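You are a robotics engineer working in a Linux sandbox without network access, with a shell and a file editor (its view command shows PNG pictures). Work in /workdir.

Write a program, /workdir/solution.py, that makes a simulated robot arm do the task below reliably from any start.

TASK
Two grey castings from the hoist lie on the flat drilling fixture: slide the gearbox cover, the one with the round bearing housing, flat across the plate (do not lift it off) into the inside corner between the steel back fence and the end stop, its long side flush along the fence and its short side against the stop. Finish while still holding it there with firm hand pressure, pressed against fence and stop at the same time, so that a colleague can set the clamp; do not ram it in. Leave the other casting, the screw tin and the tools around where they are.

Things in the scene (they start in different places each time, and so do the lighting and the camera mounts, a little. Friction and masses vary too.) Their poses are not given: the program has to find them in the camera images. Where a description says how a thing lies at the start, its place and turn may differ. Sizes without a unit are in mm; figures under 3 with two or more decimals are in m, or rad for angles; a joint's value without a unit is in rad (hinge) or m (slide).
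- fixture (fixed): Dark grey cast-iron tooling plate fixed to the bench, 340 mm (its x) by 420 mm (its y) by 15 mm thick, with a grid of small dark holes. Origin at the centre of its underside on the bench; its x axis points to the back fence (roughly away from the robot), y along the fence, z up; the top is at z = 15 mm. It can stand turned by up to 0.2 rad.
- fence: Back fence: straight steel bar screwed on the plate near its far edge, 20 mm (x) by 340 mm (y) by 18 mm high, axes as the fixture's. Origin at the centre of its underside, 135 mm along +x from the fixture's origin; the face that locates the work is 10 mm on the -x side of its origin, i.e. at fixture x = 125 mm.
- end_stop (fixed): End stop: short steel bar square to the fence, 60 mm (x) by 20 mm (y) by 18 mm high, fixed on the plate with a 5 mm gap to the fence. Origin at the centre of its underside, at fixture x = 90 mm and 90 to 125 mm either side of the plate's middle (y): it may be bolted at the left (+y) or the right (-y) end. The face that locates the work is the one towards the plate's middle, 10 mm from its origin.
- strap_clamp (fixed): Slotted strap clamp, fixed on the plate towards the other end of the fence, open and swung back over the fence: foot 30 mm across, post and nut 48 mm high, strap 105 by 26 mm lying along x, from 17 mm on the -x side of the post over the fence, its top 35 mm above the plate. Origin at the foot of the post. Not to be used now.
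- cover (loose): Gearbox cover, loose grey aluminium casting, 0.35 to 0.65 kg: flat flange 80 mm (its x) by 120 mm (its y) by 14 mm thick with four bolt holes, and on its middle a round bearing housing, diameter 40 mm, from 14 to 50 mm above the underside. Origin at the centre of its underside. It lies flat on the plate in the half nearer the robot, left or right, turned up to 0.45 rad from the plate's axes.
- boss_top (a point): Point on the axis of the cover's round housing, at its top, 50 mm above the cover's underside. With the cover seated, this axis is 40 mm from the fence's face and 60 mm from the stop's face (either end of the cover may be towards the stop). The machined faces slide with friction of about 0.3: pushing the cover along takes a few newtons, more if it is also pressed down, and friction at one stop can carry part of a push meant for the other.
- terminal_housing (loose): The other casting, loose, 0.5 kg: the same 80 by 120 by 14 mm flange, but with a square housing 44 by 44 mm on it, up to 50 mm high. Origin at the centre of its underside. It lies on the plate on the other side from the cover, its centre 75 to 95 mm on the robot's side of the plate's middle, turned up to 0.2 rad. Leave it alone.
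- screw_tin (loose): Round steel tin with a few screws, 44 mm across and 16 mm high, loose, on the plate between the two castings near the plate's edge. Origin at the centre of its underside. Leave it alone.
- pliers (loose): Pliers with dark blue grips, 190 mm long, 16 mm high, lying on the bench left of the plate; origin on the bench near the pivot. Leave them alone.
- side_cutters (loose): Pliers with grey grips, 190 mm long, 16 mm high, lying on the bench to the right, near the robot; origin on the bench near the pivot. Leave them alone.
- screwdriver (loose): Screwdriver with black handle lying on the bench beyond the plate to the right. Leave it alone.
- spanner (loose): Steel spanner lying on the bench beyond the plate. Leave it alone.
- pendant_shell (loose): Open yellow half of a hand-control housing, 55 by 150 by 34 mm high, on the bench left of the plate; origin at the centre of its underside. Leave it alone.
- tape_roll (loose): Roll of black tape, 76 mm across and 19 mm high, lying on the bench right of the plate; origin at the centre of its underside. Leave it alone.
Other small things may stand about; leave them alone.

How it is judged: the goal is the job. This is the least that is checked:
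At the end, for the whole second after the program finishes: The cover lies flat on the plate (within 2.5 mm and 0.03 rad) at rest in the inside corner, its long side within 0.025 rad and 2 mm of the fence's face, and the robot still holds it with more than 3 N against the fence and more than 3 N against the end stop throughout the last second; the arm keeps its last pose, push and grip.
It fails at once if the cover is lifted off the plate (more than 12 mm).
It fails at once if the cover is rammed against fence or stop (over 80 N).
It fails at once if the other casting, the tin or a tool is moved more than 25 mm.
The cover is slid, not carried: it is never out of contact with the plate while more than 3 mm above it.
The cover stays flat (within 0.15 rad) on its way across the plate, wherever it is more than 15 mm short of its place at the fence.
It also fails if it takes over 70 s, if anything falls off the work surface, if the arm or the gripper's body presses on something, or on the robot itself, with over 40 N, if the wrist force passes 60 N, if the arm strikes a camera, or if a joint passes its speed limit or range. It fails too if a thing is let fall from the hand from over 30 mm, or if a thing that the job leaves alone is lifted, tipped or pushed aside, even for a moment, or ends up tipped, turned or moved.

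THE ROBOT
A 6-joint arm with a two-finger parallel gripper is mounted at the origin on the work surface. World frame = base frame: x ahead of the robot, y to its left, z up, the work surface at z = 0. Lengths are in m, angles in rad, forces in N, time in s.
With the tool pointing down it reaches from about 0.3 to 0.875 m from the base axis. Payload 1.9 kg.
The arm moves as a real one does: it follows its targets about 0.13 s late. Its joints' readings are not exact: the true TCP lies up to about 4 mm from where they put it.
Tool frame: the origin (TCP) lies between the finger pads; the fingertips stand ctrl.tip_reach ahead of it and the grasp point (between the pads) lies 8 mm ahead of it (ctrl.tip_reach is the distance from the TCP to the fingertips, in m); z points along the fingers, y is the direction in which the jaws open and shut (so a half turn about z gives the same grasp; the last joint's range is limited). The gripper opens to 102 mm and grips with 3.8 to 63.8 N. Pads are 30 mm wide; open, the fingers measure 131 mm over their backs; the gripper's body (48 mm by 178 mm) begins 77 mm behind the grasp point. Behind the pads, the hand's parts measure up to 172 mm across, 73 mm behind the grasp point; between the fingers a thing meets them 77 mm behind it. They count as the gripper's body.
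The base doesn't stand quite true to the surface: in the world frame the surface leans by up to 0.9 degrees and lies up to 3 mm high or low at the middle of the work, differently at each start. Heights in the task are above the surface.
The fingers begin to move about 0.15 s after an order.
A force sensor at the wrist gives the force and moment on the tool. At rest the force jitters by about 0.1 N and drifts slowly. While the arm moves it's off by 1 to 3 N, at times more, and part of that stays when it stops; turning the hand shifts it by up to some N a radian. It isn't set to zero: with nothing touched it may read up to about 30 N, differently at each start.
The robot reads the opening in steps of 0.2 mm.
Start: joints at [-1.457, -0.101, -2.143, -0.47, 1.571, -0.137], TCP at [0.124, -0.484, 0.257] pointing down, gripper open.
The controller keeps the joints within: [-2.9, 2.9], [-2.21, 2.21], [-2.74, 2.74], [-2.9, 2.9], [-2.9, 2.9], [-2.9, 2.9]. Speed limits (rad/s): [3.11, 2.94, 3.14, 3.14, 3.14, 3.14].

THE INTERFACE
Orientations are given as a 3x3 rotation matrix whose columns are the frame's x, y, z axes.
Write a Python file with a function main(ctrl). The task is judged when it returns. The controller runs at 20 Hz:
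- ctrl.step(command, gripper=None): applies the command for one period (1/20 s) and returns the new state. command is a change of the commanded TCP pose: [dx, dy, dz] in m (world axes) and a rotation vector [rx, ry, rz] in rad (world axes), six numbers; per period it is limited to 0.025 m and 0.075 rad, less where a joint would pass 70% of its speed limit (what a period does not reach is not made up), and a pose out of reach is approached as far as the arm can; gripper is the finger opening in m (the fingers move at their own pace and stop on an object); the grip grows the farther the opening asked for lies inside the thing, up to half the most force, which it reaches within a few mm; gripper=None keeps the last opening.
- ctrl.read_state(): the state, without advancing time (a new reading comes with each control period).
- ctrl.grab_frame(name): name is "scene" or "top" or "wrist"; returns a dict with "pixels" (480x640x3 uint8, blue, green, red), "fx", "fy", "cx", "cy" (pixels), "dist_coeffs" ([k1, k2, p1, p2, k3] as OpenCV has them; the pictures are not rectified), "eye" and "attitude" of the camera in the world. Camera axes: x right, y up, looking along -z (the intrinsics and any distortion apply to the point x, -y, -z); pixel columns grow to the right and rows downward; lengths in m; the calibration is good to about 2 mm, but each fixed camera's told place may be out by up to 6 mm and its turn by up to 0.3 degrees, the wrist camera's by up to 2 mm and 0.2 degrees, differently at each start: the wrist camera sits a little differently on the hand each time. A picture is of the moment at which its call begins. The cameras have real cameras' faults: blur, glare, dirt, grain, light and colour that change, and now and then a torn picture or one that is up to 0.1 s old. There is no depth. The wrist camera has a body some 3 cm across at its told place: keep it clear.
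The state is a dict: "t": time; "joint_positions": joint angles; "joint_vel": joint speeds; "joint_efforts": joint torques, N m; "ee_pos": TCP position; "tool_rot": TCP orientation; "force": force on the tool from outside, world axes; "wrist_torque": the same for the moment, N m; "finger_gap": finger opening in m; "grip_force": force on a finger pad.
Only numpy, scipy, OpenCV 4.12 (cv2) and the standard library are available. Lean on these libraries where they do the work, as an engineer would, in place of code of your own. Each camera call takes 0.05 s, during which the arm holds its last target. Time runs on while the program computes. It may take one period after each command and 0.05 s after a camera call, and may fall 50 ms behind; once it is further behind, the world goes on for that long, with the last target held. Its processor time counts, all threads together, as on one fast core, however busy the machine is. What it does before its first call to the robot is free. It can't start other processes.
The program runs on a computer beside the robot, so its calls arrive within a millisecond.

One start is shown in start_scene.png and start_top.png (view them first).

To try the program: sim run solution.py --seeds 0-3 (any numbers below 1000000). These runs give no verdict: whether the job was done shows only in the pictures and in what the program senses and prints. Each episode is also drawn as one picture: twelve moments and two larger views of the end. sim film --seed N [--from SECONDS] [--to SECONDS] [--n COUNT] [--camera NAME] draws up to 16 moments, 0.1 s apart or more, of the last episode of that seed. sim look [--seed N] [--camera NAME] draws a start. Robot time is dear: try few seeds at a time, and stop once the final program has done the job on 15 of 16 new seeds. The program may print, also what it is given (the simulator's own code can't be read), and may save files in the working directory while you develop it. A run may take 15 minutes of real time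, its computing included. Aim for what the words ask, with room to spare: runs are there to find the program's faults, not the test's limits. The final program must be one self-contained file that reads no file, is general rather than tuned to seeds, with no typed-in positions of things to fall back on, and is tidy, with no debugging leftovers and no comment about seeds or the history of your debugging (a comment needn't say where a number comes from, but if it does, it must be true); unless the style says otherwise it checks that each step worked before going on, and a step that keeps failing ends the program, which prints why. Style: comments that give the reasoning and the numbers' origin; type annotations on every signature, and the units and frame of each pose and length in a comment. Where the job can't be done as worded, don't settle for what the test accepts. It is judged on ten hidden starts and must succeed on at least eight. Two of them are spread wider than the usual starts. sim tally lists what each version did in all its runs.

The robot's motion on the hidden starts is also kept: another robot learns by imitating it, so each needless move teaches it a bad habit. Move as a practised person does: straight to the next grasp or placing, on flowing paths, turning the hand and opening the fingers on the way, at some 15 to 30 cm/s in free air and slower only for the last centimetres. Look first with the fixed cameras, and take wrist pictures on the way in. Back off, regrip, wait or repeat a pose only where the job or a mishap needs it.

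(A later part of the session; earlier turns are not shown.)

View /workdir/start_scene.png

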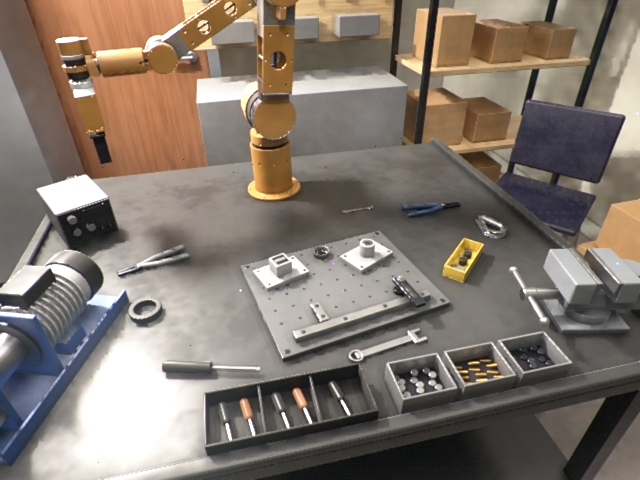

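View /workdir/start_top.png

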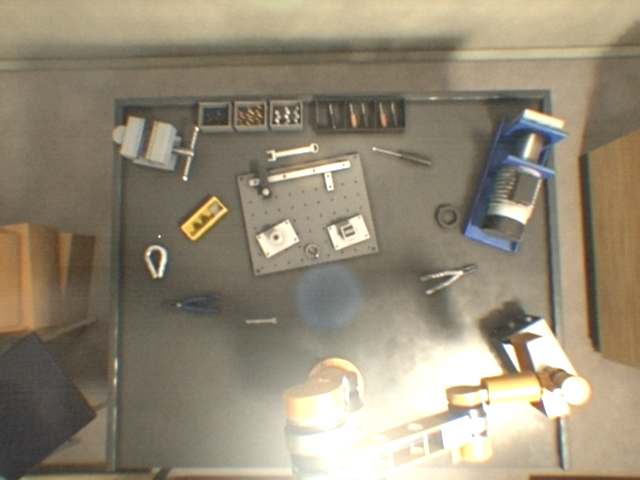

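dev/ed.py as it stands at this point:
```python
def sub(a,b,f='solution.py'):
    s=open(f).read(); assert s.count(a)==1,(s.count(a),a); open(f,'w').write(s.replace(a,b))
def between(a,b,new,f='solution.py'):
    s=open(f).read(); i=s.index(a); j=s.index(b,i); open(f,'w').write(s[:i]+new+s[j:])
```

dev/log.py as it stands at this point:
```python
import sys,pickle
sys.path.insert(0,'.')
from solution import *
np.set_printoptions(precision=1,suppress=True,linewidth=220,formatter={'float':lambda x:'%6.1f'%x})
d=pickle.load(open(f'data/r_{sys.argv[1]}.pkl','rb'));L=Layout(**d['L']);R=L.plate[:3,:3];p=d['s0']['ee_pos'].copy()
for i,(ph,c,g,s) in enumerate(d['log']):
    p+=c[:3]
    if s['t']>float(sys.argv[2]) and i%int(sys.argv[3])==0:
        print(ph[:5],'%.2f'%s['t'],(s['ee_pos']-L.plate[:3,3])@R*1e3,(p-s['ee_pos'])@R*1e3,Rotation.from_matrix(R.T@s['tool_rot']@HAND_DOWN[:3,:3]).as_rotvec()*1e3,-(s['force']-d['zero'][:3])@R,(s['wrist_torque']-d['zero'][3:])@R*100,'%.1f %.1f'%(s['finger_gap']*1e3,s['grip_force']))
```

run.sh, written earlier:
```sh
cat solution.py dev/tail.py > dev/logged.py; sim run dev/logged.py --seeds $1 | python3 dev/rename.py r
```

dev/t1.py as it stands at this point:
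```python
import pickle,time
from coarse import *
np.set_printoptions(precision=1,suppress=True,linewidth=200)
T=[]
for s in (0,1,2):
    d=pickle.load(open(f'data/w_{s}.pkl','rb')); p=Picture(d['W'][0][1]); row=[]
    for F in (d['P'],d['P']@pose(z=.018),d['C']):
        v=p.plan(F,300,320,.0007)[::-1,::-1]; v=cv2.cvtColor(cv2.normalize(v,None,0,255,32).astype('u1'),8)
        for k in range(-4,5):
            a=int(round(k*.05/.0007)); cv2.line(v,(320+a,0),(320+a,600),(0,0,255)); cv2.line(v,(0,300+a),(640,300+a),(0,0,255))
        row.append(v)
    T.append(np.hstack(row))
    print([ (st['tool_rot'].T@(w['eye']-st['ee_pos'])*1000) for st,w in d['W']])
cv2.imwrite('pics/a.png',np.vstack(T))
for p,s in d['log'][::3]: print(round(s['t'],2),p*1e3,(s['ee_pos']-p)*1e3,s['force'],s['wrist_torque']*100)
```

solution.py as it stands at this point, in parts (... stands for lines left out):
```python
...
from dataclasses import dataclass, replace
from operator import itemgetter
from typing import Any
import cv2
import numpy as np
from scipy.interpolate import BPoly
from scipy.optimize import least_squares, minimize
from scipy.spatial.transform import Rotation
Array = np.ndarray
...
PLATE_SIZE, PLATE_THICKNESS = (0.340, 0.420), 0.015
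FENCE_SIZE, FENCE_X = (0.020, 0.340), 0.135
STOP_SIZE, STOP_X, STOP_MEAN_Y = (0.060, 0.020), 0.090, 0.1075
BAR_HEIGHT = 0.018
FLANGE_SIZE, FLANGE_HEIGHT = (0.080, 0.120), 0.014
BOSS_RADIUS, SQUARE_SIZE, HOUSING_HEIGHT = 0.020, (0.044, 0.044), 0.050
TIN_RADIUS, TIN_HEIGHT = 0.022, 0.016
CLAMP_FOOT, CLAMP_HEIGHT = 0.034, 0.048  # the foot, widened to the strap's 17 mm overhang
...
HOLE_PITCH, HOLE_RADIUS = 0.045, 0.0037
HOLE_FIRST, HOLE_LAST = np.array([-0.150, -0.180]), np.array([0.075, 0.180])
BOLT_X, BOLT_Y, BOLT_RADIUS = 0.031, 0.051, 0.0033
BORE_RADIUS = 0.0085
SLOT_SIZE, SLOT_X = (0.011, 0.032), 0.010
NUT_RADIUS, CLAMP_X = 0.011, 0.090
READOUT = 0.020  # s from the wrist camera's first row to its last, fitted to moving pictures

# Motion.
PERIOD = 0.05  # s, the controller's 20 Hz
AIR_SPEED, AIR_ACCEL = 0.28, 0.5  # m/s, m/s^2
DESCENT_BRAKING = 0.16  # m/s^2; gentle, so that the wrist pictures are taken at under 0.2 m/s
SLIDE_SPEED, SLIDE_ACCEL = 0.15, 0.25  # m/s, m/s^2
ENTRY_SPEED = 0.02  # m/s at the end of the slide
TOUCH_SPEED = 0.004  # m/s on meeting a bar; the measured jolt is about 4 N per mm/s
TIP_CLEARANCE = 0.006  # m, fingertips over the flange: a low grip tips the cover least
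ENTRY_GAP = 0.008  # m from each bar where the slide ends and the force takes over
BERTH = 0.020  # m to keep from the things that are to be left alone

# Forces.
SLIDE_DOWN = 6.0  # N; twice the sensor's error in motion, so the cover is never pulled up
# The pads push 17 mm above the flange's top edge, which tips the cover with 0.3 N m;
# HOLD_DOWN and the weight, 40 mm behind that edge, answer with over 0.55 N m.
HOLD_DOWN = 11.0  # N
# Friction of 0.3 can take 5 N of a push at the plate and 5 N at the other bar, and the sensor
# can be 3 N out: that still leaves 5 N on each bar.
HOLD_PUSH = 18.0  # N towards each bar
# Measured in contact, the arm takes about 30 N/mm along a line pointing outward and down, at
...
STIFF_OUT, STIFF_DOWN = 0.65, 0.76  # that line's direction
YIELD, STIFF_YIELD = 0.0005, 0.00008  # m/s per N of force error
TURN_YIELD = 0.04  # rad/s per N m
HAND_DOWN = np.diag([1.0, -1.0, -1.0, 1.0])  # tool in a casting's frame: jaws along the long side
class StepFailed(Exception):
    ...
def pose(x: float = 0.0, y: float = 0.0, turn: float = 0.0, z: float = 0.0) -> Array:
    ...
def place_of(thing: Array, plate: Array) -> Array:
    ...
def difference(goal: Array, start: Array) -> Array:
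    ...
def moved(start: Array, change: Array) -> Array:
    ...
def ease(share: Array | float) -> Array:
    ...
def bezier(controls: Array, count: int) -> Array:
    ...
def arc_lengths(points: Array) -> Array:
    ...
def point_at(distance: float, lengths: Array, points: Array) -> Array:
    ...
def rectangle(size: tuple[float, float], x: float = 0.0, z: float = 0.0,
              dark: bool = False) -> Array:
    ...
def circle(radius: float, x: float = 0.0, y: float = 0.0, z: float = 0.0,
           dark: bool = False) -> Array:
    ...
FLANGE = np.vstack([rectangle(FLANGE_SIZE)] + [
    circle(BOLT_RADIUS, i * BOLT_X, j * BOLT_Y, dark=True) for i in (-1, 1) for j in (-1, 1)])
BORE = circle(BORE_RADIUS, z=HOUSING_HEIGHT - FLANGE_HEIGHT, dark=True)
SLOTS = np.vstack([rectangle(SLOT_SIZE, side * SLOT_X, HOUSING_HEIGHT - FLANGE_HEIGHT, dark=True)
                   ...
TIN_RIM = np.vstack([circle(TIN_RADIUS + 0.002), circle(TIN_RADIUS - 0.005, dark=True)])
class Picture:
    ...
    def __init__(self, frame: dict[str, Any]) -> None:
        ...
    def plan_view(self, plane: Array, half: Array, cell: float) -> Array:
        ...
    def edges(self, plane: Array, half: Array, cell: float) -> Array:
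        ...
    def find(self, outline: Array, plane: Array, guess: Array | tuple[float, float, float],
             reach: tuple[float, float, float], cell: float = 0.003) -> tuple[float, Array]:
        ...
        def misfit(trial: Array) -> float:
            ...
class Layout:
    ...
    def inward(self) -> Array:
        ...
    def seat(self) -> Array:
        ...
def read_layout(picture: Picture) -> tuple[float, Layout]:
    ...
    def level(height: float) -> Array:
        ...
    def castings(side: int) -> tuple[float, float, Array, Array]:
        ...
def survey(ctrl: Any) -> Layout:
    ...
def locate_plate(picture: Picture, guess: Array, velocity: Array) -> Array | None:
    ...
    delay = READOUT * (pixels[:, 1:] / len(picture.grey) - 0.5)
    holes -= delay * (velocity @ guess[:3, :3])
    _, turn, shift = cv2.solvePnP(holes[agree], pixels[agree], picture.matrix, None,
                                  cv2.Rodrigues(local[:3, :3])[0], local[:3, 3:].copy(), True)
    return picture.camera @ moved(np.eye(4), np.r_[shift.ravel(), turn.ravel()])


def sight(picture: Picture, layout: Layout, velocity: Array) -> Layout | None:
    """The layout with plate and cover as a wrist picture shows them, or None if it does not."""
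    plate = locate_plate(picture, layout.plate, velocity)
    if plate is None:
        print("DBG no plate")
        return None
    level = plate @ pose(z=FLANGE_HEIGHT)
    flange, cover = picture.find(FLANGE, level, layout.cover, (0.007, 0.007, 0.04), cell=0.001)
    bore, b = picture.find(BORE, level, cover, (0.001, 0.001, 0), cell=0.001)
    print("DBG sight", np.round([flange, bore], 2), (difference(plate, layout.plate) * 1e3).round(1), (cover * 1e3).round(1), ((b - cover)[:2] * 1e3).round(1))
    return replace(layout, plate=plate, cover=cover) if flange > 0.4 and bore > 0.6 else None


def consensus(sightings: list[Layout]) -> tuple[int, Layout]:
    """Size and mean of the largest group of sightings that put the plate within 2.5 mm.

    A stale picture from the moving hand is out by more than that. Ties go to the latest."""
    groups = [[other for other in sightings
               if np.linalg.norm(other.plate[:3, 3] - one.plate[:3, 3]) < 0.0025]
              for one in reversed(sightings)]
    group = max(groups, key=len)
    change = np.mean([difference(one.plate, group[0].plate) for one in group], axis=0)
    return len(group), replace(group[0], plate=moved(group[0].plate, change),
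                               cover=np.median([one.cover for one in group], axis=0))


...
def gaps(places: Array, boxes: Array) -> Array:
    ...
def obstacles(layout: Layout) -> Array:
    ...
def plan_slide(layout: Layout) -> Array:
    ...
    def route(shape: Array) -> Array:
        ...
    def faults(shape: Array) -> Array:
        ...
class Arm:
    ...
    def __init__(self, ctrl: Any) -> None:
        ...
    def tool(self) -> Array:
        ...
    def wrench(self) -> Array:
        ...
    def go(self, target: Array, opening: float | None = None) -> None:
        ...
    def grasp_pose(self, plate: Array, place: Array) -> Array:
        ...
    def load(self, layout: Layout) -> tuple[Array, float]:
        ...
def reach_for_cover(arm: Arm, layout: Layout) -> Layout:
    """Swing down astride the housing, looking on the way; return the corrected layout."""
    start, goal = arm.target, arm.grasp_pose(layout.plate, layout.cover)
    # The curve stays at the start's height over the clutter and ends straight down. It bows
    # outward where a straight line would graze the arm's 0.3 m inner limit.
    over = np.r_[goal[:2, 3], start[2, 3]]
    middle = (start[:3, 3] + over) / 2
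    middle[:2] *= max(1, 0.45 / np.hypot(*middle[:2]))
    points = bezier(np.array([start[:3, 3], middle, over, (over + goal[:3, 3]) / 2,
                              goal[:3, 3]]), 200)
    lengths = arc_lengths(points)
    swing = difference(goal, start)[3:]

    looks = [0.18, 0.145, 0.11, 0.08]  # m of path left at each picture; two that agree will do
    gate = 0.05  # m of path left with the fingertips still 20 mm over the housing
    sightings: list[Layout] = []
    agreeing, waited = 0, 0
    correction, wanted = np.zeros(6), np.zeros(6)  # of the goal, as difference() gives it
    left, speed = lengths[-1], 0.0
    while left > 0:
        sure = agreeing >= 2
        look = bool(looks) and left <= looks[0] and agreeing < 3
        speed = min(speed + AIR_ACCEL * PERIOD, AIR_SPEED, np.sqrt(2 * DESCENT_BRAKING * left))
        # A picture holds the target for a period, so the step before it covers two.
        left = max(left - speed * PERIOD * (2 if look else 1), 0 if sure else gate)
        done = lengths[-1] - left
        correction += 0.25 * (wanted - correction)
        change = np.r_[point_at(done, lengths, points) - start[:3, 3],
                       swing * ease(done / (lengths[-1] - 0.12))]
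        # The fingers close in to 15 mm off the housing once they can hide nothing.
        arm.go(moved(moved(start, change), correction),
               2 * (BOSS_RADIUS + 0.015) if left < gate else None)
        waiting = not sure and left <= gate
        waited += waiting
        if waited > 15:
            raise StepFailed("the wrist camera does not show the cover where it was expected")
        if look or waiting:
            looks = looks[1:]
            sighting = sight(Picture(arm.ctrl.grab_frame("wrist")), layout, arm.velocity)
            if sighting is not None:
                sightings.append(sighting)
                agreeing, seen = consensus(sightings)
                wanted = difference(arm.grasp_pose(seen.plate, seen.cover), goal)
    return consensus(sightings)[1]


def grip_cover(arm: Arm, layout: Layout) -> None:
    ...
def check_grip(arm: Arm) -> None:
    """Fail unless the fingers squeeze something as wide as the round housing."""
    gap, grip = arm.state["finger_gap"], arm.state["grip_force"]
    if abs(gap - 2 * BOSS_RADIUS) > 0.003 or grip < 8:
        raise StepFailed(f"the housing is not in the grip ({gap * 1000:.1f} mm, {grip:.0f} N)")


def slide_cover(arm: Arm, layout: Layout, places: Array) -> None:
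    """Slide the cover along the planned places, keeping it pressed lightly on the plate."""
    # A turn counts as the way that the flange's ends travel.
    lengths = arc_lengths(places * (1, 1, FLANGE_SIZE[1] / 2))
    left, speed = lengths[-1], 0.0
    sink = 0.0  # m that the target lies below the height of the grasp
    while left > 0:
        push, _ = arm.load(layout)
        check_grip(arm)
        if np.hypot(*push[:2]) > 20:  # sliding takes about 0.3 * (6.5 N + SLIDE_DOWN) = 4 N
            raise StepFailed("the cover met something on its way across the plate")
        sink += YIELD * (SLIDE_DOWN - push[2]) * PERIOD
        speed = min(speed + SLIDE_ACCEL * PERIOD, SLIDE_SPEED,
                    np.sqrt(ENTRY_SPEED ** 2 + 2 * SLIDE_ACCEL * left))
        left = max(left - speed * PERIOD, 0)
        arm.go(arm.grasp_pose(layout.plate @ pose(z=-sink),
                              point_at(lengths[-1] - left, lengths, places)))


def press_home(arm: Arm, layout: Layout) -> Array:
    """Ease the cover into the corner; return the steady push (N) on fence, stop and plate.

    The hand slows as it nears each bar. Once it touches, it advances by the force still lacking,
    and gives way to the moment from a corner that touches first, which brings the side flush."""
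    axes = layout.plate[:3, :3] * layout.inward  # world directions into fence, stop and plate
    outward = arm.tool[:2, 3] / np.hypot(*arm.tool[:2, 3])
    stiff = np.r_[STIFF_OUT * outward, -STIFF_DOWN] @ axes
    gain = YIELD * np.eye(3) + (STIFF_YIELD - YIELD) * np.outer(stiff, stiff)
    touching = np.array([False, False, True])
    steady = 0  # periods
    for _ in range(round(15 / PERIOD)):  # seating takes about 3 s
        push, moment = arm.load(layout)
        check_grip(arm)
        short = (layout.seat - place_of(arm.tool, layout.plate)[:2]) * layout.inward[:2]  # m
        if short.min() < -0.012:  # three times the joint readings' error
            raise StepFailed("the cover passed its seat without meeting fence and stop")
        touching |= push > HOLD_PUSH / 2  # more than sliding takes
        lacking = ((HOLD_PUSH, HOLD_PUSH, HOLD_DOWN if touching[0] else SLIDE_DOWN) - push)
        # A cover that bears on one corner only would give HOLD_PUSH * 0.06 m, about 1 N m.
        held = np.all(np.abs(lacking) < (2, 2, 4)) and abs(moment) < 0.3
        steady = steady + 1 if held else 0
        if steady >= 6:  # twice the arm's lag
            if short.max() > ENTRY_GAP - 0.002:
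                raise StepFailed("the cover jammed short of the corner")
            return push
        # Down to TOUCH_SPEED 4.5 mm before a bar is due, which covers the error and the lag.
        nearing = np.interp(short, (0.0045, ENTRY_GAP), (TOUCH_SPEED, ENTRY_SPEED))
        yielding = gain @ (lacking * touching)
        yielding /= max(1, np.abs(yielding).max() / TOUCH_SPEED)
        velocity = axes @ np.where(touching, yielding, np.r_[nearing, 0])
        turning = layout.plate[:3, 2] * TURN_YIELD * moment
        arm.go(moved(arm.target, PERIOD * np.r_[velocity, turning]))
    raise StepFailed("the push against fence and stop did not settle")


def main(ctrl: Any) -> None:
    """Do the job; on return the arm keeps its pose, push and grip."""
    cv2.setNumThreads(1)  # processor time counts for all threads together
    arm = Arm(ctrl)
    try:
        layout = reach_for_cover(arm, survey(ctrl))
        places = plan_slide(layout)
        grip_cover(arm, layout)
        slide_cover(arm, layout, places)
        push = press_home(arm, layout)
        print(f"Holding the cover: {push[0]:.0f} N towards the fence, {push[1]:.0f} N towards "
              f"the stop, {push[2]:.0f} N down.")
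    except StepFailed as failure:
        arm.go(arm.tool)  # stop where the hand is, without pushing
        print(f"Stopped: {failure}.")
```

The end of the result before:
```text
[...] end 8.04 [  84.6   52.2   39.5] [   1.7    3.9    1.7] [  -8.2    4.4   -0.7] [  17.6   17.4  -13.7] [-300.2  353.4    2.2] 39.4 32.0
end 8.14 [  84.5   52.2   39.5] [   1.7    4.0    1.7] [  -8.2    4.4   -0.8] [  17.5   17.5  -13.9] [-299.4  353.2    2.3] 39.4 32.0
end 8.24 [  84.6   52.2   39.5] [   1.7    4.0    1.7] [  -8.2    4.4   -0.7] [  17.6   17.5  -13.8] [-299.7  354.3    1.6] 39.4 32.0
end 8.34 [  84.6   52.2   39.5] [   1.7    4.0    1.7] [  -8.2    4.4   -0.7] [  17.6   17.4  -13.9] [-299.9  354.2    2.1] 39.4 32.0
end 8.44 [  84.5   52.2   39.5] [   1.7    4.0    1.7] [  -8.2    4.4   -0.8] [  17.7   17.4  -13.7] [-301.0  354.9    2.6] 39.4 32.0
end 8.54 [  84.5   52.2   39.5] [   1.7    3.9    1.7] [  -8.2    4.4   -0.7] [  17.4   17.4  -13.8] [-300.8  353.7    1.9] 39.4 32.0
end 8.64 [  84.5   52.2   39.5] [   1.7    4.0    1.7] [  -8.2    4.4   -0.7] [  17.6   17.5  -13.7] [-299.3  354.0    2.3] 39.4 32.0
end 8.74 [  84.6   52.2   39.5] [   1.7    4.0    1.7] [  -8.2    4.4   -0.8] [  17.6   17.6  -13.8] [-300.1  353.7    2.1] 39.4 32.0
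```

```bash
cd /workdir; cat > dev/e5.py <<'E'
from ed import *
sub('TOUCH_SPEED = 0.004  # m/s on meeting a bar; the measured jolt is about 4 N per mm/s',
    'FENCE_SPEED, STOP_SPEED = 0.004, 0.009  # m/s on meeting each bar; the arm is softer sideways')
sub('ENTRY_GAP = 0.008','ENTRY_GAP = 0.010')
sub('# The pads push 17','TOUCH_PUSH = 9.0  # N; more than sliding (4 N) and the sensor\'s error (3 N) account for\n# The pads push 17')
between('def press_home','def main','''def press_home(arm: Arm, layout: Layout) -> Array:
    """Ease the cover into the corner; return the steady push (N) on fence, stop and plate.

    It touches the stop, glides lightly along it to the fence, and only then is pressed: under a
    firm push at one bar, friction could hold it short of the other and pass for contact.
    All the while the hand gives way to the moment about z, which brings the long side flush."""
    axes = layout.plate[:3, :3] * layout.inward  # world directions into fence, stop and plate
    outward = arm.tool[:2, 3] / np.hypot(*arm.tool[:2, 3])
    stiff = np.r_[STIFF_OUT * outward, -STIFF_DOWN] @ axes
    corner_gain = YIELD * np.eye(3) + (STIFF_YIELD - YIELD) * np.outer(stiff, stiff)
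    light = np.array([TOUCH_PUSH, TOUCH_PUSH, SLIDE_DOWN])
    firm = np.array([HOLD_PUSH, HOLD_PUSH, HOLD_DOWN])
    at_stop = False
    pressing, steady = 0.0, 0.0  # s since both bars were met, and since the push has been right
    for _ in range(round(15 / PERIOD)):  # seating takes about 4 s
        push, moment = arm.load(layout)
        check_grip(arm)
        short = (layout.seat - place_of(arm.tool, layout.plate)[:2]) * layout.inward[:2]  # m
        if short.min() < -0.012:  # three times the joint readings' error
            raise StepFailed("the cover passed its seat without meeting fence and stop")
        # A cover that bears on one corner only would give HOLD_PUSH * 0.06 m, about 1 N m.
        held = np.all(np.abs(firm - push) < (2, 2, 4)) and abs(moment) < 0.3
        steady = steady + PERIOD if held else 0.0
        if steady > 0.26:  # twice the arm's lag
            if short.max() > 0.008:  # twice the joint readings' error
                raise StepFailed("the cover jammed short of the corner")
            return push

        at_stop = at_stop or push[1] > TOUCH_PUSH
        if pressing or (at_stop and push[0] > TOUCH_PUSH):
            pressing += PERIOD
            # Rising over 0.6 s, the wanted push does not add to the jolt of the touch.
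            velocity = corner_gain @ (light + (firm - light) * ease(pressing / 0.6) - push)
            velocity /= max(1, np.abs(velocity).max() / FENCE_SPEED)
        else:
            # The speeds are down 5 mm before a bar is due, which covers error and lag.
            velocity = YIELD * (light - push)
            velocity[0] = np.interp(short[0], (0.005, ENTRY_GAP),
                                    (FENCE_SPEED if at_stop else 0, ENTRY_SPEED))
            if not at_stop:
                velocity[1] = np.interp(short[1], (0.005, ENTRY_GAP), (STOP_SPEED, ENTRY_SPEED))
        turning = layout.plate[:3, 2] * TURN_YIELD * moment
        arm.go(moved(arm.target, PERIOD * np.r_[axes @ velocity, turning]))
    raise StepFailed("the push against fence and stop did not settle")


''')
between('def sight(','def consensus','''def sight(picture: Picture, layout: Layout, velocity: Array, by_grid: bool) -> Layout | None:
    """The layout as a wrist picture shows it, or None if that does not show the round-bored
    cover in its place. Velocity is the hand's (m/s, world)."""
    if by_grid:
        plate = locate_plate(picture, layout.plate, velocity)
        if plate is None:
            print("DBG no plate")
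            return None
    else:
        # Where glare hides the holes, the cover itself gives the plate's sideways error. The
        # height stays unknown, so it is taken 3 mm high: the safe side for the fingertips.
        plate = layout.plate @ pose(z=0.003)
        _, seen = picture.find(np.vstack([FLANGE, BORE]), plate @ pose(z=FLANGE_HEIGHT),
                               layout.cover, (0.025, 0.025, 0.04), cell=0.0015)
        plate = plate @ pose(*seen) @ np.linalg.inv(pose(*layout.cover))
    level = plate @ pose(z=FLANGE_HEIGHT)
    flange, cover = picture.find(FLANGE, level, layout.cover, (0.007, 0.007, 0.04), cell=0.001)
    bore, _ = picture.find(BORE, level, cover, (0.001, 0.001, 0), cell=0.001)
    print("DBG sight", by_grid, np.round([flange, bore], 2), (difference(plate, layout.plate) * 1e3).round(1), (cover * 1e3).round(1))
    # Both score 0.7 to 1.4 on the cover, blurred or overexposed.
    return replace(layout, plate=plate, cover=cover) if flange > 0.4 and bore > 0.5 else None


''')
sub('''        sure = agreeing >= 2
''','''        # After a few more pictures at the gate, a single sighting has to do.
        sure = agreeing >= (2 if waited < 4 else 1)
''')
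sub('''"wrist")), layout, arm.velocity)''','''"wrist")), layout, arm.velocity,
                             by_grid=waited <= 4)''')
sub('''def slide_cover(''','''def take_cover(arm: Arm, layout: Layout) -> Layout:
    """Get hold of the cover, with one more try after a miss; return the corrected layout."""
    try:
        seen = reach_for_cover(arm, layout)
        grip_cover(arm, seen)
    except StepFailed as failure:
        print(f"Trying again: {failure}.")
        low = arm.target
        # The fingers get 0.35 s to let go; then the hand rises 0.17 m for a fresh look.
        for time in np.arange(-0.35, 1.05, PERIOD):
            arm.go(pose(z=0.17 * ease(time)) @ low, FULL_OPENING)
        seen = reach_for_cover(arm, layout)
        grip_cover(arm, seen)
    return seen


def slide_cover(''')
sub('''        layout = reach_for_cover(arm, survey(ctrl))
        places = plan_slide(layout)
        grip_cover(arm, layout)
        slide_cover(arm, layout, places)
''','''        layout = take_cover(arm, survey(ctrl))
        slide_cover(arm, layout, plan_slide(layout))
''')
sub('TIP_CLEARANCE = ','FULL_OPENING = 0.102  # m\nTIP_CLEARANCE = ')
E
python3 dev/e5.py
cat > dev/chk.py <<'E'
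import sys,pickle
sys.path.insert(0,'.')
from solution import *
np.set_printoptions(precision=1,suppress=True,linewidth=220)
T=[]
for s in sys.argv[1:]:
    d=pickle.load(open(f'data/r_{s}.pkl','rb'));L=Layout(**d['L']);f=d['F'][-3][2];p=Picture(f);R=L.plate[:3,:3]
    o=FLANGE[(FLANGE[:,0]>.0)&(FLANGE[:,0]<.037)&(abs(FLANGE[:,1])<.058)]
    a,c=p.find(o,L.plate@pose(z=.014),(*L.seat,0),(.008,.008,.06),.0005)
    b,st=p.find(np.vstack([circle(.005,x,dark=True) for x in(-.018,.018)]),L.plate@pose(z=.018),(.09,L.stop_y,0),(.008,.008,0),.0005)
    o=rectangle((.02,.2));e,fe=p.find(o[o[:,3]==0],L.plate@pose(z=.018),(.135,L.seat[1],0),(.008,0,.02),.0005)
    F=np.array([-(l[3]['force']-d['zero'][:3])@R*L.inward for l in d['log']]);ph=np.array([l[0] for l in d['log']])
    z=np.array([(l[3]['ee_pos']-L.plate[:3,3])@R[:,2] for l in d['log']])*1e3;m=np.isin(ph,['slide_cover','press_home','end'])
    print(s,'sc %.1f %.1f %.1f'%(a,b,e),'gap fence %.1f stop %.1f mm, turn %.0f mrad'%((fe[0]-c[0]-.05)*1e3,(abs(st[1]-c[1])-.07)*1e3,(c[2]-fe[2])*1e3),'minF',F[ph=='end'].min(0),'min down %.1f'%F[m][6:,2].min(),'dz',np.array([z[m].min(),z[m].max(),z[-1]])-z[m][0],'pics',len(d['F'])-3,'T %.1f'%d['log'][-21][3]['t'])
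    T.append(cv2.putText(cv2.resize(f['pixels'][:400],(480,300)),s,(5,25),0,1,(0,0,255),2))
while len(T)%4:T.append(T[0]*0)
cv2.imwrite('pics/a.png',np.vstack([np.hstack(T[i:i+4]) for i in range(0,len(T),4)]))
E
sh dev/run.sh 1,5,9,18; python3 dev/chk.py 1 5 9 18; python3 dev/log.py 1 5.2 2 | grep -v ^end
```

View /workdir/pics/a.png

```text
seed 1: ran (13.66 s, 0.16 s of it while the program computed)
  peaks (forces smoothed over 0.04 s; joint_speed as a share of its limit): {'wrist_N': 27.59, 'joint_speed': 0.31}
  printed:
    DBG [1.17 0.9  1.03 0.27 1.89 0.53] DBG sight True [1.14 1.  ] [ 3.7 -3.3 -1.6  9.9 11.  -0.6] [ -24.  -117.2  396.9]
    DBG sight True [1.2  1.15] [ 3.8 -3.9 -1.9 -0.7 16.4 -2.2] [ -24.8 -117.9  391.6]
    DBG sight True [1.3  1.05] [ 4.3 -4.8 -1.5 -0.9 14.7 -6.3] [ -25.3 -117.9  391.1]
    Holding the cover: 17 N towards the fence, 18 N towards the stop, 11 N down.
    T 11.2083
    after 1s [17.3 18.1 10.8] 0.019 seat [ 85.  -39.4] tool [ 86.4 -43.2   4.1]
seed 5: ran (12.76 s, 0.16 s of it while the program computed)
  peaks (forces smoothed over 0.04 s; joint_speed as a share of its limit): {'wrist_N': 27.13, 'joint_speed': 0.47}
  printed:
    DBG [1.11 0.93 0.83 0.27 1.78 0.46] DBG sight True [1.19 1.02] [ 1.2  2.8 -6.3  7.7  2.8  7.2] [-38.4 -95.5 745.5]
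    DBG sight True [1.28 1.04] [ 1.4  2.3 -6.2  8.   6.4  4.1] [-39.  -95.9 743.8]
    DBG sight True [1.29 0.97] [ 1.9  2.2 -5.4  9.   7.3  2.3] [-39.3 -96.1 744.7]
    Holding the cover: 17 N towards the fence, 17 N towards the stop, 11 N down.
    T 10.3083
    after 1s [16.9 17.4 10.8] -0.202 seat [85.  41.5] tool [ 86.4  40.3 -10.2]
seed 9: ran (14.12 s, 0.47 s of it while the program computed)
  peaks (forces smoothed over 0.04 s; joint_speed as a share of its limit): {'wrist_N': 27.69, 'joint_speed': 0.3}
  printed:
    DBG [0.84 0.4  0.78 0.28 1.44 0.93] DBG [0.85 0.38 0.81 0.27 1.48 0.95] DBG [1.05 0.7  1.05 0.27 1.63 0.76] DBG sight True [1.23 1.36] [-1.5 -1.4 -3.2  1.8  5.2 -6. ] [ -98.2 -115.5  250.4]
    DBG sight True [1.3  1.25] [-1.5 -1.9 -3.1 -1.8  4.3 -7.6] [ -98.3 -115.8  251.1]
    DBG sight True [1.34 1.08] [-1.3 -2.1 -3.3 -0.8 11.8 -8.1] [ -98.6 -115.9  248.7]
    Holding the cover: 17 N towards the fence, 19 N towards the stop, 10 N down.
    T 11.6667
    after 1s [16.9 18.9 10.3] 0.031 seat [ 85.  -31.5] tool [ 85.2 -31.7   1.2]
seed 18: ran (13.16 s, 0.81 s of it while the program computed)
  peaks (forces smoothed over 0.04 s; joint_speed as a share of its limit): {'wrist_N': 31.55, 'joint_speed': 0.24}
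  printed:
    DBG [0.9  0.54 0.66 0.35 1.63 0.57] DBG [0.9  0.54 0.65 0.36 1.64 0.63] DBG [0.93 0.6  1.09 0.33 1.04 0.9 ] DBG [0.9  0.54 0.64 0.35 1.63 0.6 ] DBG [1.01 0.28 1.12 0.38 0.99 0.91] DBG sight True [1.25 1.12] [-3.9 -3.4  0.8  0.4 -1.8  1.9] [ -9.6 -26.6 -79.7]
    DBG sight True [1.27 0.99] [-4.1 -4.1  1.7  9.8 -2.2  1.5] [ -9.6 -26.5 -80.7]
    DBG sight True [1.28 1.06] [-4.2 -3.9  1.3  2.6 -3.3  3. ] [ -9.5 -26.5 -81. ]
    Holding the cover: 16 N towards the fence, 16 N towards the stop, 11 N down.
    T 10.7083
    after 1s [17.1 16.5 12.4] -0.09 seat [85. 45.] tool [84.3 46.7 -0.6]
seed 1 drawn, picture: /workdir/pics/film_34_1.png
seed 5 drawn, picture: /workdir/pics/film_34_5.png
seed 9 drawn, picture: /workdir/pics/film_34_9.png
seed 18 drawn, picture: /workdir/pics/film_34_18.png
4 run
1 sc 1.2 0.9 1.0 gap fence 0.7 stop 0.7 mm, turn -1 mrad minF [16.9 17.8 10.6] min down 1.5 dz [-0.4  0.3  0.2] pics 4 T 11.2
5 sc 1.0 0.8 0.9 gap fence 0.6 stop 0.4 mm, turn -2 mrad minF [15.6 17.2  8.9] min down 5.0 dz [-0.   1.2  1.1] pics 4 T 10.3
9 sc 1.3 0.9 1.0 gap fence 0.8 stop 0.3 mm, turn -1 mrad minF [16.8 18.8 10. ] min down 2.3 dz [-1.3  0.  -0.5] pics 6 T 11.7
18 sc 1.0 0.8 1.0 gap fence 0.7 stop 1.9 mm, turn 7 mrad minF [16.7 16.2 11.9] min down 4.7 dz [-0.   0.9  0.8] pics 8 T 10.7
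slide 5.21 [  67.1  -27.6   39.8] [   6.6   -1.4   -1.3] [  -2.8   -4.4    0.0] [   2.7   -0.9   -7.2] [  10.2   72.1   -0.1] 39.4 31.9
press 5.31 [  72.6  -29.4   39.8] [   3.4   -1.0   -1.3] [  -2.6   -4.3   -0.2] [   3.1   -0.9   -6.8] [   9.0   66.5   -0.1] 39.4 31.9
press 5.41 [  75.7  -30.7   39.8] [   2.3   -1.6   -1.3] [  -2.4   -4.0   -0.2] [   3.0   -0.8   -5.9] [  10.7   64.2   -0.9] 39.4 31.9
press 5.51 [  77.9  -31.8   39.8] [   1.6   -2.2   -1.3] [  -2.2   -3.7    0.5] [   2.3   -1.3   -5.4] [  13.8   56.1   -1.6] 39.4 31.9
press 5.61 [  79.6  -33.2   39.8] [   0.5   -2.2   -1.3] [  -1.8   -4.0    0.9] [   1.9   -2.3   -5.2] [  22.5   47.0   -2.8] 39.4 31.9
press 5.71 [  80.5  -34.5   39.8] [  -0.3   -2.0   -1.4] [  -1.5   -4.2    0.9] [   1.3   -2.6   -4.6] [  30.3   30.2   -3.4] 39.4 31.9
press 5.81 [  80.9  -35.6   39.8] [  -0.7   -1.9   -1.5] [  -1.2   -4.4    1.1] [   0.5   -2.9   -4.9] [  34.7   14.9   -1.5] 39.4 31.9
press 5.91 [  81.0  -36.7   39.8] [  -0.8   -1.6   -1.5] [  -1.1   -4.5    0.9] [   0.2   -3.4   -5.0] [  36.1    7.5    0.1] 39.4 31.9
press 6.01 [  81.0  -37.7   39.8] [  -0.8   -1.5   -1.6] [  -1.1   -4.6    0.8] [   0.1   -3.3   -5.6] [  39.1    7.8   -0.7] 39.4 31.9
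press 6.11 [  81.1  -38.6   39.8] [  -0.9   -1.5   -1.6] [  -1.1   -4.8    0.7] [  -0.0   -3.6   -5.8] [  39.8    8.8   -0.5] 39.4 31.9
press 6.21 [  81.1  -39.5   39.8] [  -0.9   -1.5   -1.6] [  -1.1   -4.8    0.7] [  -0.0   -3.5   -5.9] [  40.5    6.2    0.7] 39.4 31.9
press 6.31 [  81.2  -40.4   39.9] [  -0.9   -1.5   -1.6] [  -1.1   -5.0    0.7] [  -0.1   -3.3   -5.8] [  41.3    6.1   -0.3] 39.4 31.9
press 6.41 [  81.2  -41.3   39.9] [  -1.0   -1.5   -1.7] [  -1.2   -5.0    0.7] [  -0.0   -3.5   -6.0] [  41.3    5.6    0.1] 39.4 31.9
press 6.51 [  81.2  -42.2   39.8] [  -1.0   -1.5   -1.6] [  -1.1   -5.0    0.7] [  -0.4   -3.2   -5.9] [  41.5    6.0    0.6] 39.4 31.9
press 6.61 [  81.2  -42.8   39.8] [  -1.0   -1.8   -1.6] [  -0.3   -5.2    0.8] [   5.1   -8.5  -13.0] [ 135.2  115.0    0.7] 39.4 31.9
press 6.71 [  81.2  -42.9   39.8] [  -0.8   -2.2   -1.2] [   1.3   -5.6    1.4] [   8.5  -13.1  -18.1] [ 211.4  179.5   -3.8] 39.4 31.9
press 6.81 [  81.3  -42.9   39.7] [  -0.5   -1.9   -0.7] [   2.0   -5.1    2.0] [  10.6  -14.3  -20.6] [ 241.9  226.7    4.6] 39.4 31.9
press 6.91 [  81.3  -42.9   39.8] [  -0.2   -1.8   -0.4] [   2.4   -4.2    2.1] [   8.0  -13.1  -16.0] [ 214.3  170.1    4.7] 39.4 31.9
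press 7.01 [  81.3  -42.9   39.8] [   0.0   -1.8   -0.1] [   2.8   -3.5    2.0] [   7.4  -12.8  -14.4] [ 207.3  159.6    3.9] 39.4 31.9
press 7.11 [  81.3  -42.9   39.8] [   0.4   -1.8    0.2] [   3.1   -2.7    2.1] [   7.8  -13.4  -13.8] [ 207.9  168.7    3.4] 39.4 31.9
press 7.21 [  81.3  -42.9   39.8] [   0.7   -2.0    0.4] [   3.5   -1.9    2.1] [   8.8  -13.5  -13.6] [ 214.6  185.7    3.4] 39.4 31.9
press 7.31 [  81.4  -42.9   39.8] [   0.9   -2.1    0.7] [   3.9   -1.2    2.1] [   9.4  -14.5  -13.7] [ 230.6  197.9    1.5] 39.4 31.9
press 7.41 [  81.5  -42.9   39.8] [   1.2   -2.2    0.9] [   4.3   -0.5    2.0] [   9.6  -14.5  -12.9] [ 239.1  200.4   -1.2] 39.4 31.9
press 7.51 [  81.6  -42.9   39.9] [   1.3   -2.3    1.1] [   4.8   -0.1    2.1] [   9.7  -14.7  -12.1] [ 244.5  196.5   -0.7] 39.4 31.9
press 7.61 [  81.8  -43.0   39.9] [   1.4   -2.4    1.3] [   5.3    0.4    2.0] [   9.4  -15.1  -11.1] [ 250.9  192.8   -1.9] 39.4 31.9
press 7.71 [  82.0  -43.0   40.0] [   1.5   -2.5    1.4] [   5.7    0.7    1.9] [   9.0  -15.1  -10.4] [ 256.3  189.2   -0.8] 39.4 31.9
press 7.81 [  82.1  -43.0   40.0] [   1.6   -2.6    1.5] [   6.0    1.0    1.9] [   9.0  -15.4  -10.0] [ 264.1  187.5   -0.9] 39.4 31.9
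press 7.91 [  82.3  -43.0   40.1] [   1.7   -2.6    1.7] [   6.4    1.3    1.8] [   8.8  -15.4   -9.4] [ 270.4  185.4    0.1] 39.4 31.9
press 8.01 [  82.4  -43.0   40.1] [   1.8   -2.7    1.8] [   6.7    1.5    1.7] [   8.8  -15.5   -8.8] [ 273.1  181.1    0.1] 39.4 31.9
press 8.11 [  82.6  -43.0   40.2] [   1.9   -2.7    1.8] [   6.9    1.9    1.8] [   7.9  -14.5   -6.9] [ 264.7  165.3   -0.5] 39.4 31.9
press 8.21 [  82.7  -43.1   40.2] [   2.0   -2.8    2.0] [   7.1    2.2    1.7] [   7.8  -14.7   -6.0] [ 269.7  161.6    0.4] 39.4 31.9
press 8.31 [  82.9  -43.1   40.3] [   2.1   -2.9    1.9] [   7.3    2.4    1.7] [   7.5  -14.4   -5.2] [ 268.4  152.7    1.1] 39.4 31.9
press 8.41 [  83.0  -43.1   40.2] [   2.2   -3.0    2.0] [   7.6    2.7    1.7] [   7.1  -14.2   -4.1] [ 270.7  145.6    1.6] 39.4 31.9
press 8.51 [  83.2  -43.1   40.3] [   2.2   -3.0    2.0] [   7.8    2.8    1.7] [   6.8  -13.9   -3.2] [ 273.3  140.2    2.0] 39.4 31.9
press 8.61 [  83.3  -43.2   40.4] [   2.2   -3.1    2.0] [   8.0    2.9    1.8] [   6.5  -14.0   -2.1] [ 275.8  133.2    2.7] 39.4 31.9
press 8.71 [  83.4  -43.2   40.4] [   2.3   -3.1    2.0] [   8.3    3.1    1.8] [   6.4  -13.9   -1.5] [ 281.5  130.6    3.6] 39.4 31.9
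press 8.81 [  83.6  -43.2   40.4] [   2.3   -3.2    2.0] [   8.5    3.0    1.9] [   6.5  -14.6   -2.1] [ 290.4  135.6    2.4] 39.4 31.9
press 8.91 [  83.8  -43.2   40.4] [   2.3   -3.3    2.0] [   8.6    3.0    2.0] [   7.0  -14.8   -2.2] [ 295.2  138.8    1.5] 39.4 31.9
press 9.01 [  84.0  -43.2   40.4] [   2.3   -3.3    2.0] [   8.6    3.0    2.0] [   7.1  -15.0   -2.4] [ 298.3  141.6    1.6] 39.4 31.9
press 9.11 [  84.2  -43.2   40.4] [   2.3   -3.3    2.0] [   8.8    3.0    2.1] [   7.0  -15.0   -2.5] [ 301.3  143.2   -0.1] 39.4 31.9
press 9.21 [  84.4  -43.2   40.4] [   2.3   -3.3    2.0] [   8.7    3.0    2.2] [   7.2  -15.2   -2.8] [ 303.3  144.5   -0.1] 39.4 31.9
press 9.31 [  84.5  -43.2   40.4] [   2.3   -3.4    2.0] [   8.9    3.0    2.4] [   7.1  -15.5   -2.6] [ 305.4  145.0    0.1] 39.4 31.9
press 9.41 [  84.7  -43.2   40.4] [   2.3   -3.4    2.0] [   8.9    3.0    2.4] [   7.2  -15.6   -2.7] [ 307.4  145.2   -0.5] 39.4 31.9
press 9.51 [  84.9  -43.2   40.4] [   2.3   -3.4    2.1] [   8.9    3.1    2.6] [   7.2  -15.4   -2.5] [ 307.9  145.4   -1.9] 39.4 31.9
press 9.61 [  85.1  -43.2   40.5] [   2.3   -3.4    2.0] [   8.9    3.0    2.5] [   7.2  -15.6   -2.7] [ 309.6  145.7   -1.7] 39.4 31.9
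press 9.71 [  85.2  -43.2   40.4] [   2.3   -3.4    2.1] [   9.0    3.1    2.5] [   7.1  -15.6   -2.7] [ 310.0  145.9   -0.3] 39.4 31.9
press 9.81 [  85.4  -43.2   40.4] [   2.3   -3.4    2.1] [   9.0    3.1    2.4] [   7.2  -15.5   -2.8] [ 310.2  145.1   -2.0] 39.4 31.9
press 9.91 [  85.6  -43.2   40.4] [   2.3   -3.4    2.1] [   9.1    3.1    2.4] [   7.3  -15.5   -2.5] [ 310.6  146.4   -0.7] 39.4 31.9
press 10.01 [  85.8  -43.2   40.5] [   2.3   -3.4    2.1] [   9.0    3.1    2.3] [   7.2  -15.6   -2.4] [ 310.7  146.2   -1.7] 39.4 31.9
press 10.11 [  86.0  -43.2   40.4] [   2.3   -3.4    2.1] [   9.1    3.1    2.2] [   7.4  -15.7   -2.8] [ 312.2  146.1   -2.2] 39.4 31.9
press 10.21 [  86.1  -43.2   40.5] [   2.3   -3.4    2.1] [   9.1    3.1    2.2] [   7.2  -15.6   -2.7] [ 311.7  145.7   -1.6] 39.4 31.9
press 10.31 [  86.3  -43.2   40.4] [   2.4   -3.5    2.1] [   9.1    3.2    2.3] [   9.3  -15.8   -4.2] [ 312.9  187.8    4.3] 39.4 31.9
press 10.41 [  86.3  -43.2   40.4] [   2.5   -3.5    2.2] [   9.1    3.5    2.3] [  11.3  -16.2   -6.1] [ 316.6  229.6    7.9] 39.4 31.9
press 10.51 [  86.3  -43.2   40.3] [   2.6   -3.5    2.2] [   9.2    3.8    2.4] [  12.9  -16.5   -7.5] [ 320.4  264.4   11.5] 39.4 31.9
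press 10.61 [  86.3  -43.2   40.4] [   2.6   -3.5    2.2] [   9.2    3.9    2.4] [  14.2  -17.2   -8.6] [ 330.1  290.8   12.4] 39.4 31.9
press 10.71 [  86.4  -43.2   40.4] [   2.7   -3.5    2.2] [   9.1    4.0    2.5] [  14.9  -17.4   -9.2] [ 334.1  304.9   12.9] 39.4 31.9
press 10.81 [  86.3  -43.2   40.3] [   2.7   -3.5    2.3] [   9.1    4.2    2.9] [  15.8  -17.6   -9.7] [ 337.3  318.0    9.0] 39.4 31.9
press 10.91 [  86.4  -43.2   40.3] [   2.8   -3.5    2.3] [   9.1    4.4    3.3] [  16.0  -17.8  -10.1] [ 338.5  327.1    6.9] 39.4 31.9
press 11.01 [  86.4  -43.2   40.3] [   2.8   -3.5    2.3] [   9.1    4.4    3.5] [  16.6  -17.9  -10.3] [ 340.0  334.6    4.5] 39.4 31.9
press 11.11 [  86.3  -43.2   40.3] [   2.9   -3.5    2.4] [   9.1    4.6    3.7] [  16.6  -18.0  -10.6] [ 339.8  340.2    3.4] 39.4 31.9
press 11.21 [  86.4  -43.2   40.3] [   2.8   -3.5    2.4] [   9.0    4.6    3.9] [  16.8  -17.9  -10.6] [ 339.6  342.8    2.9] 39.4 31.9
```

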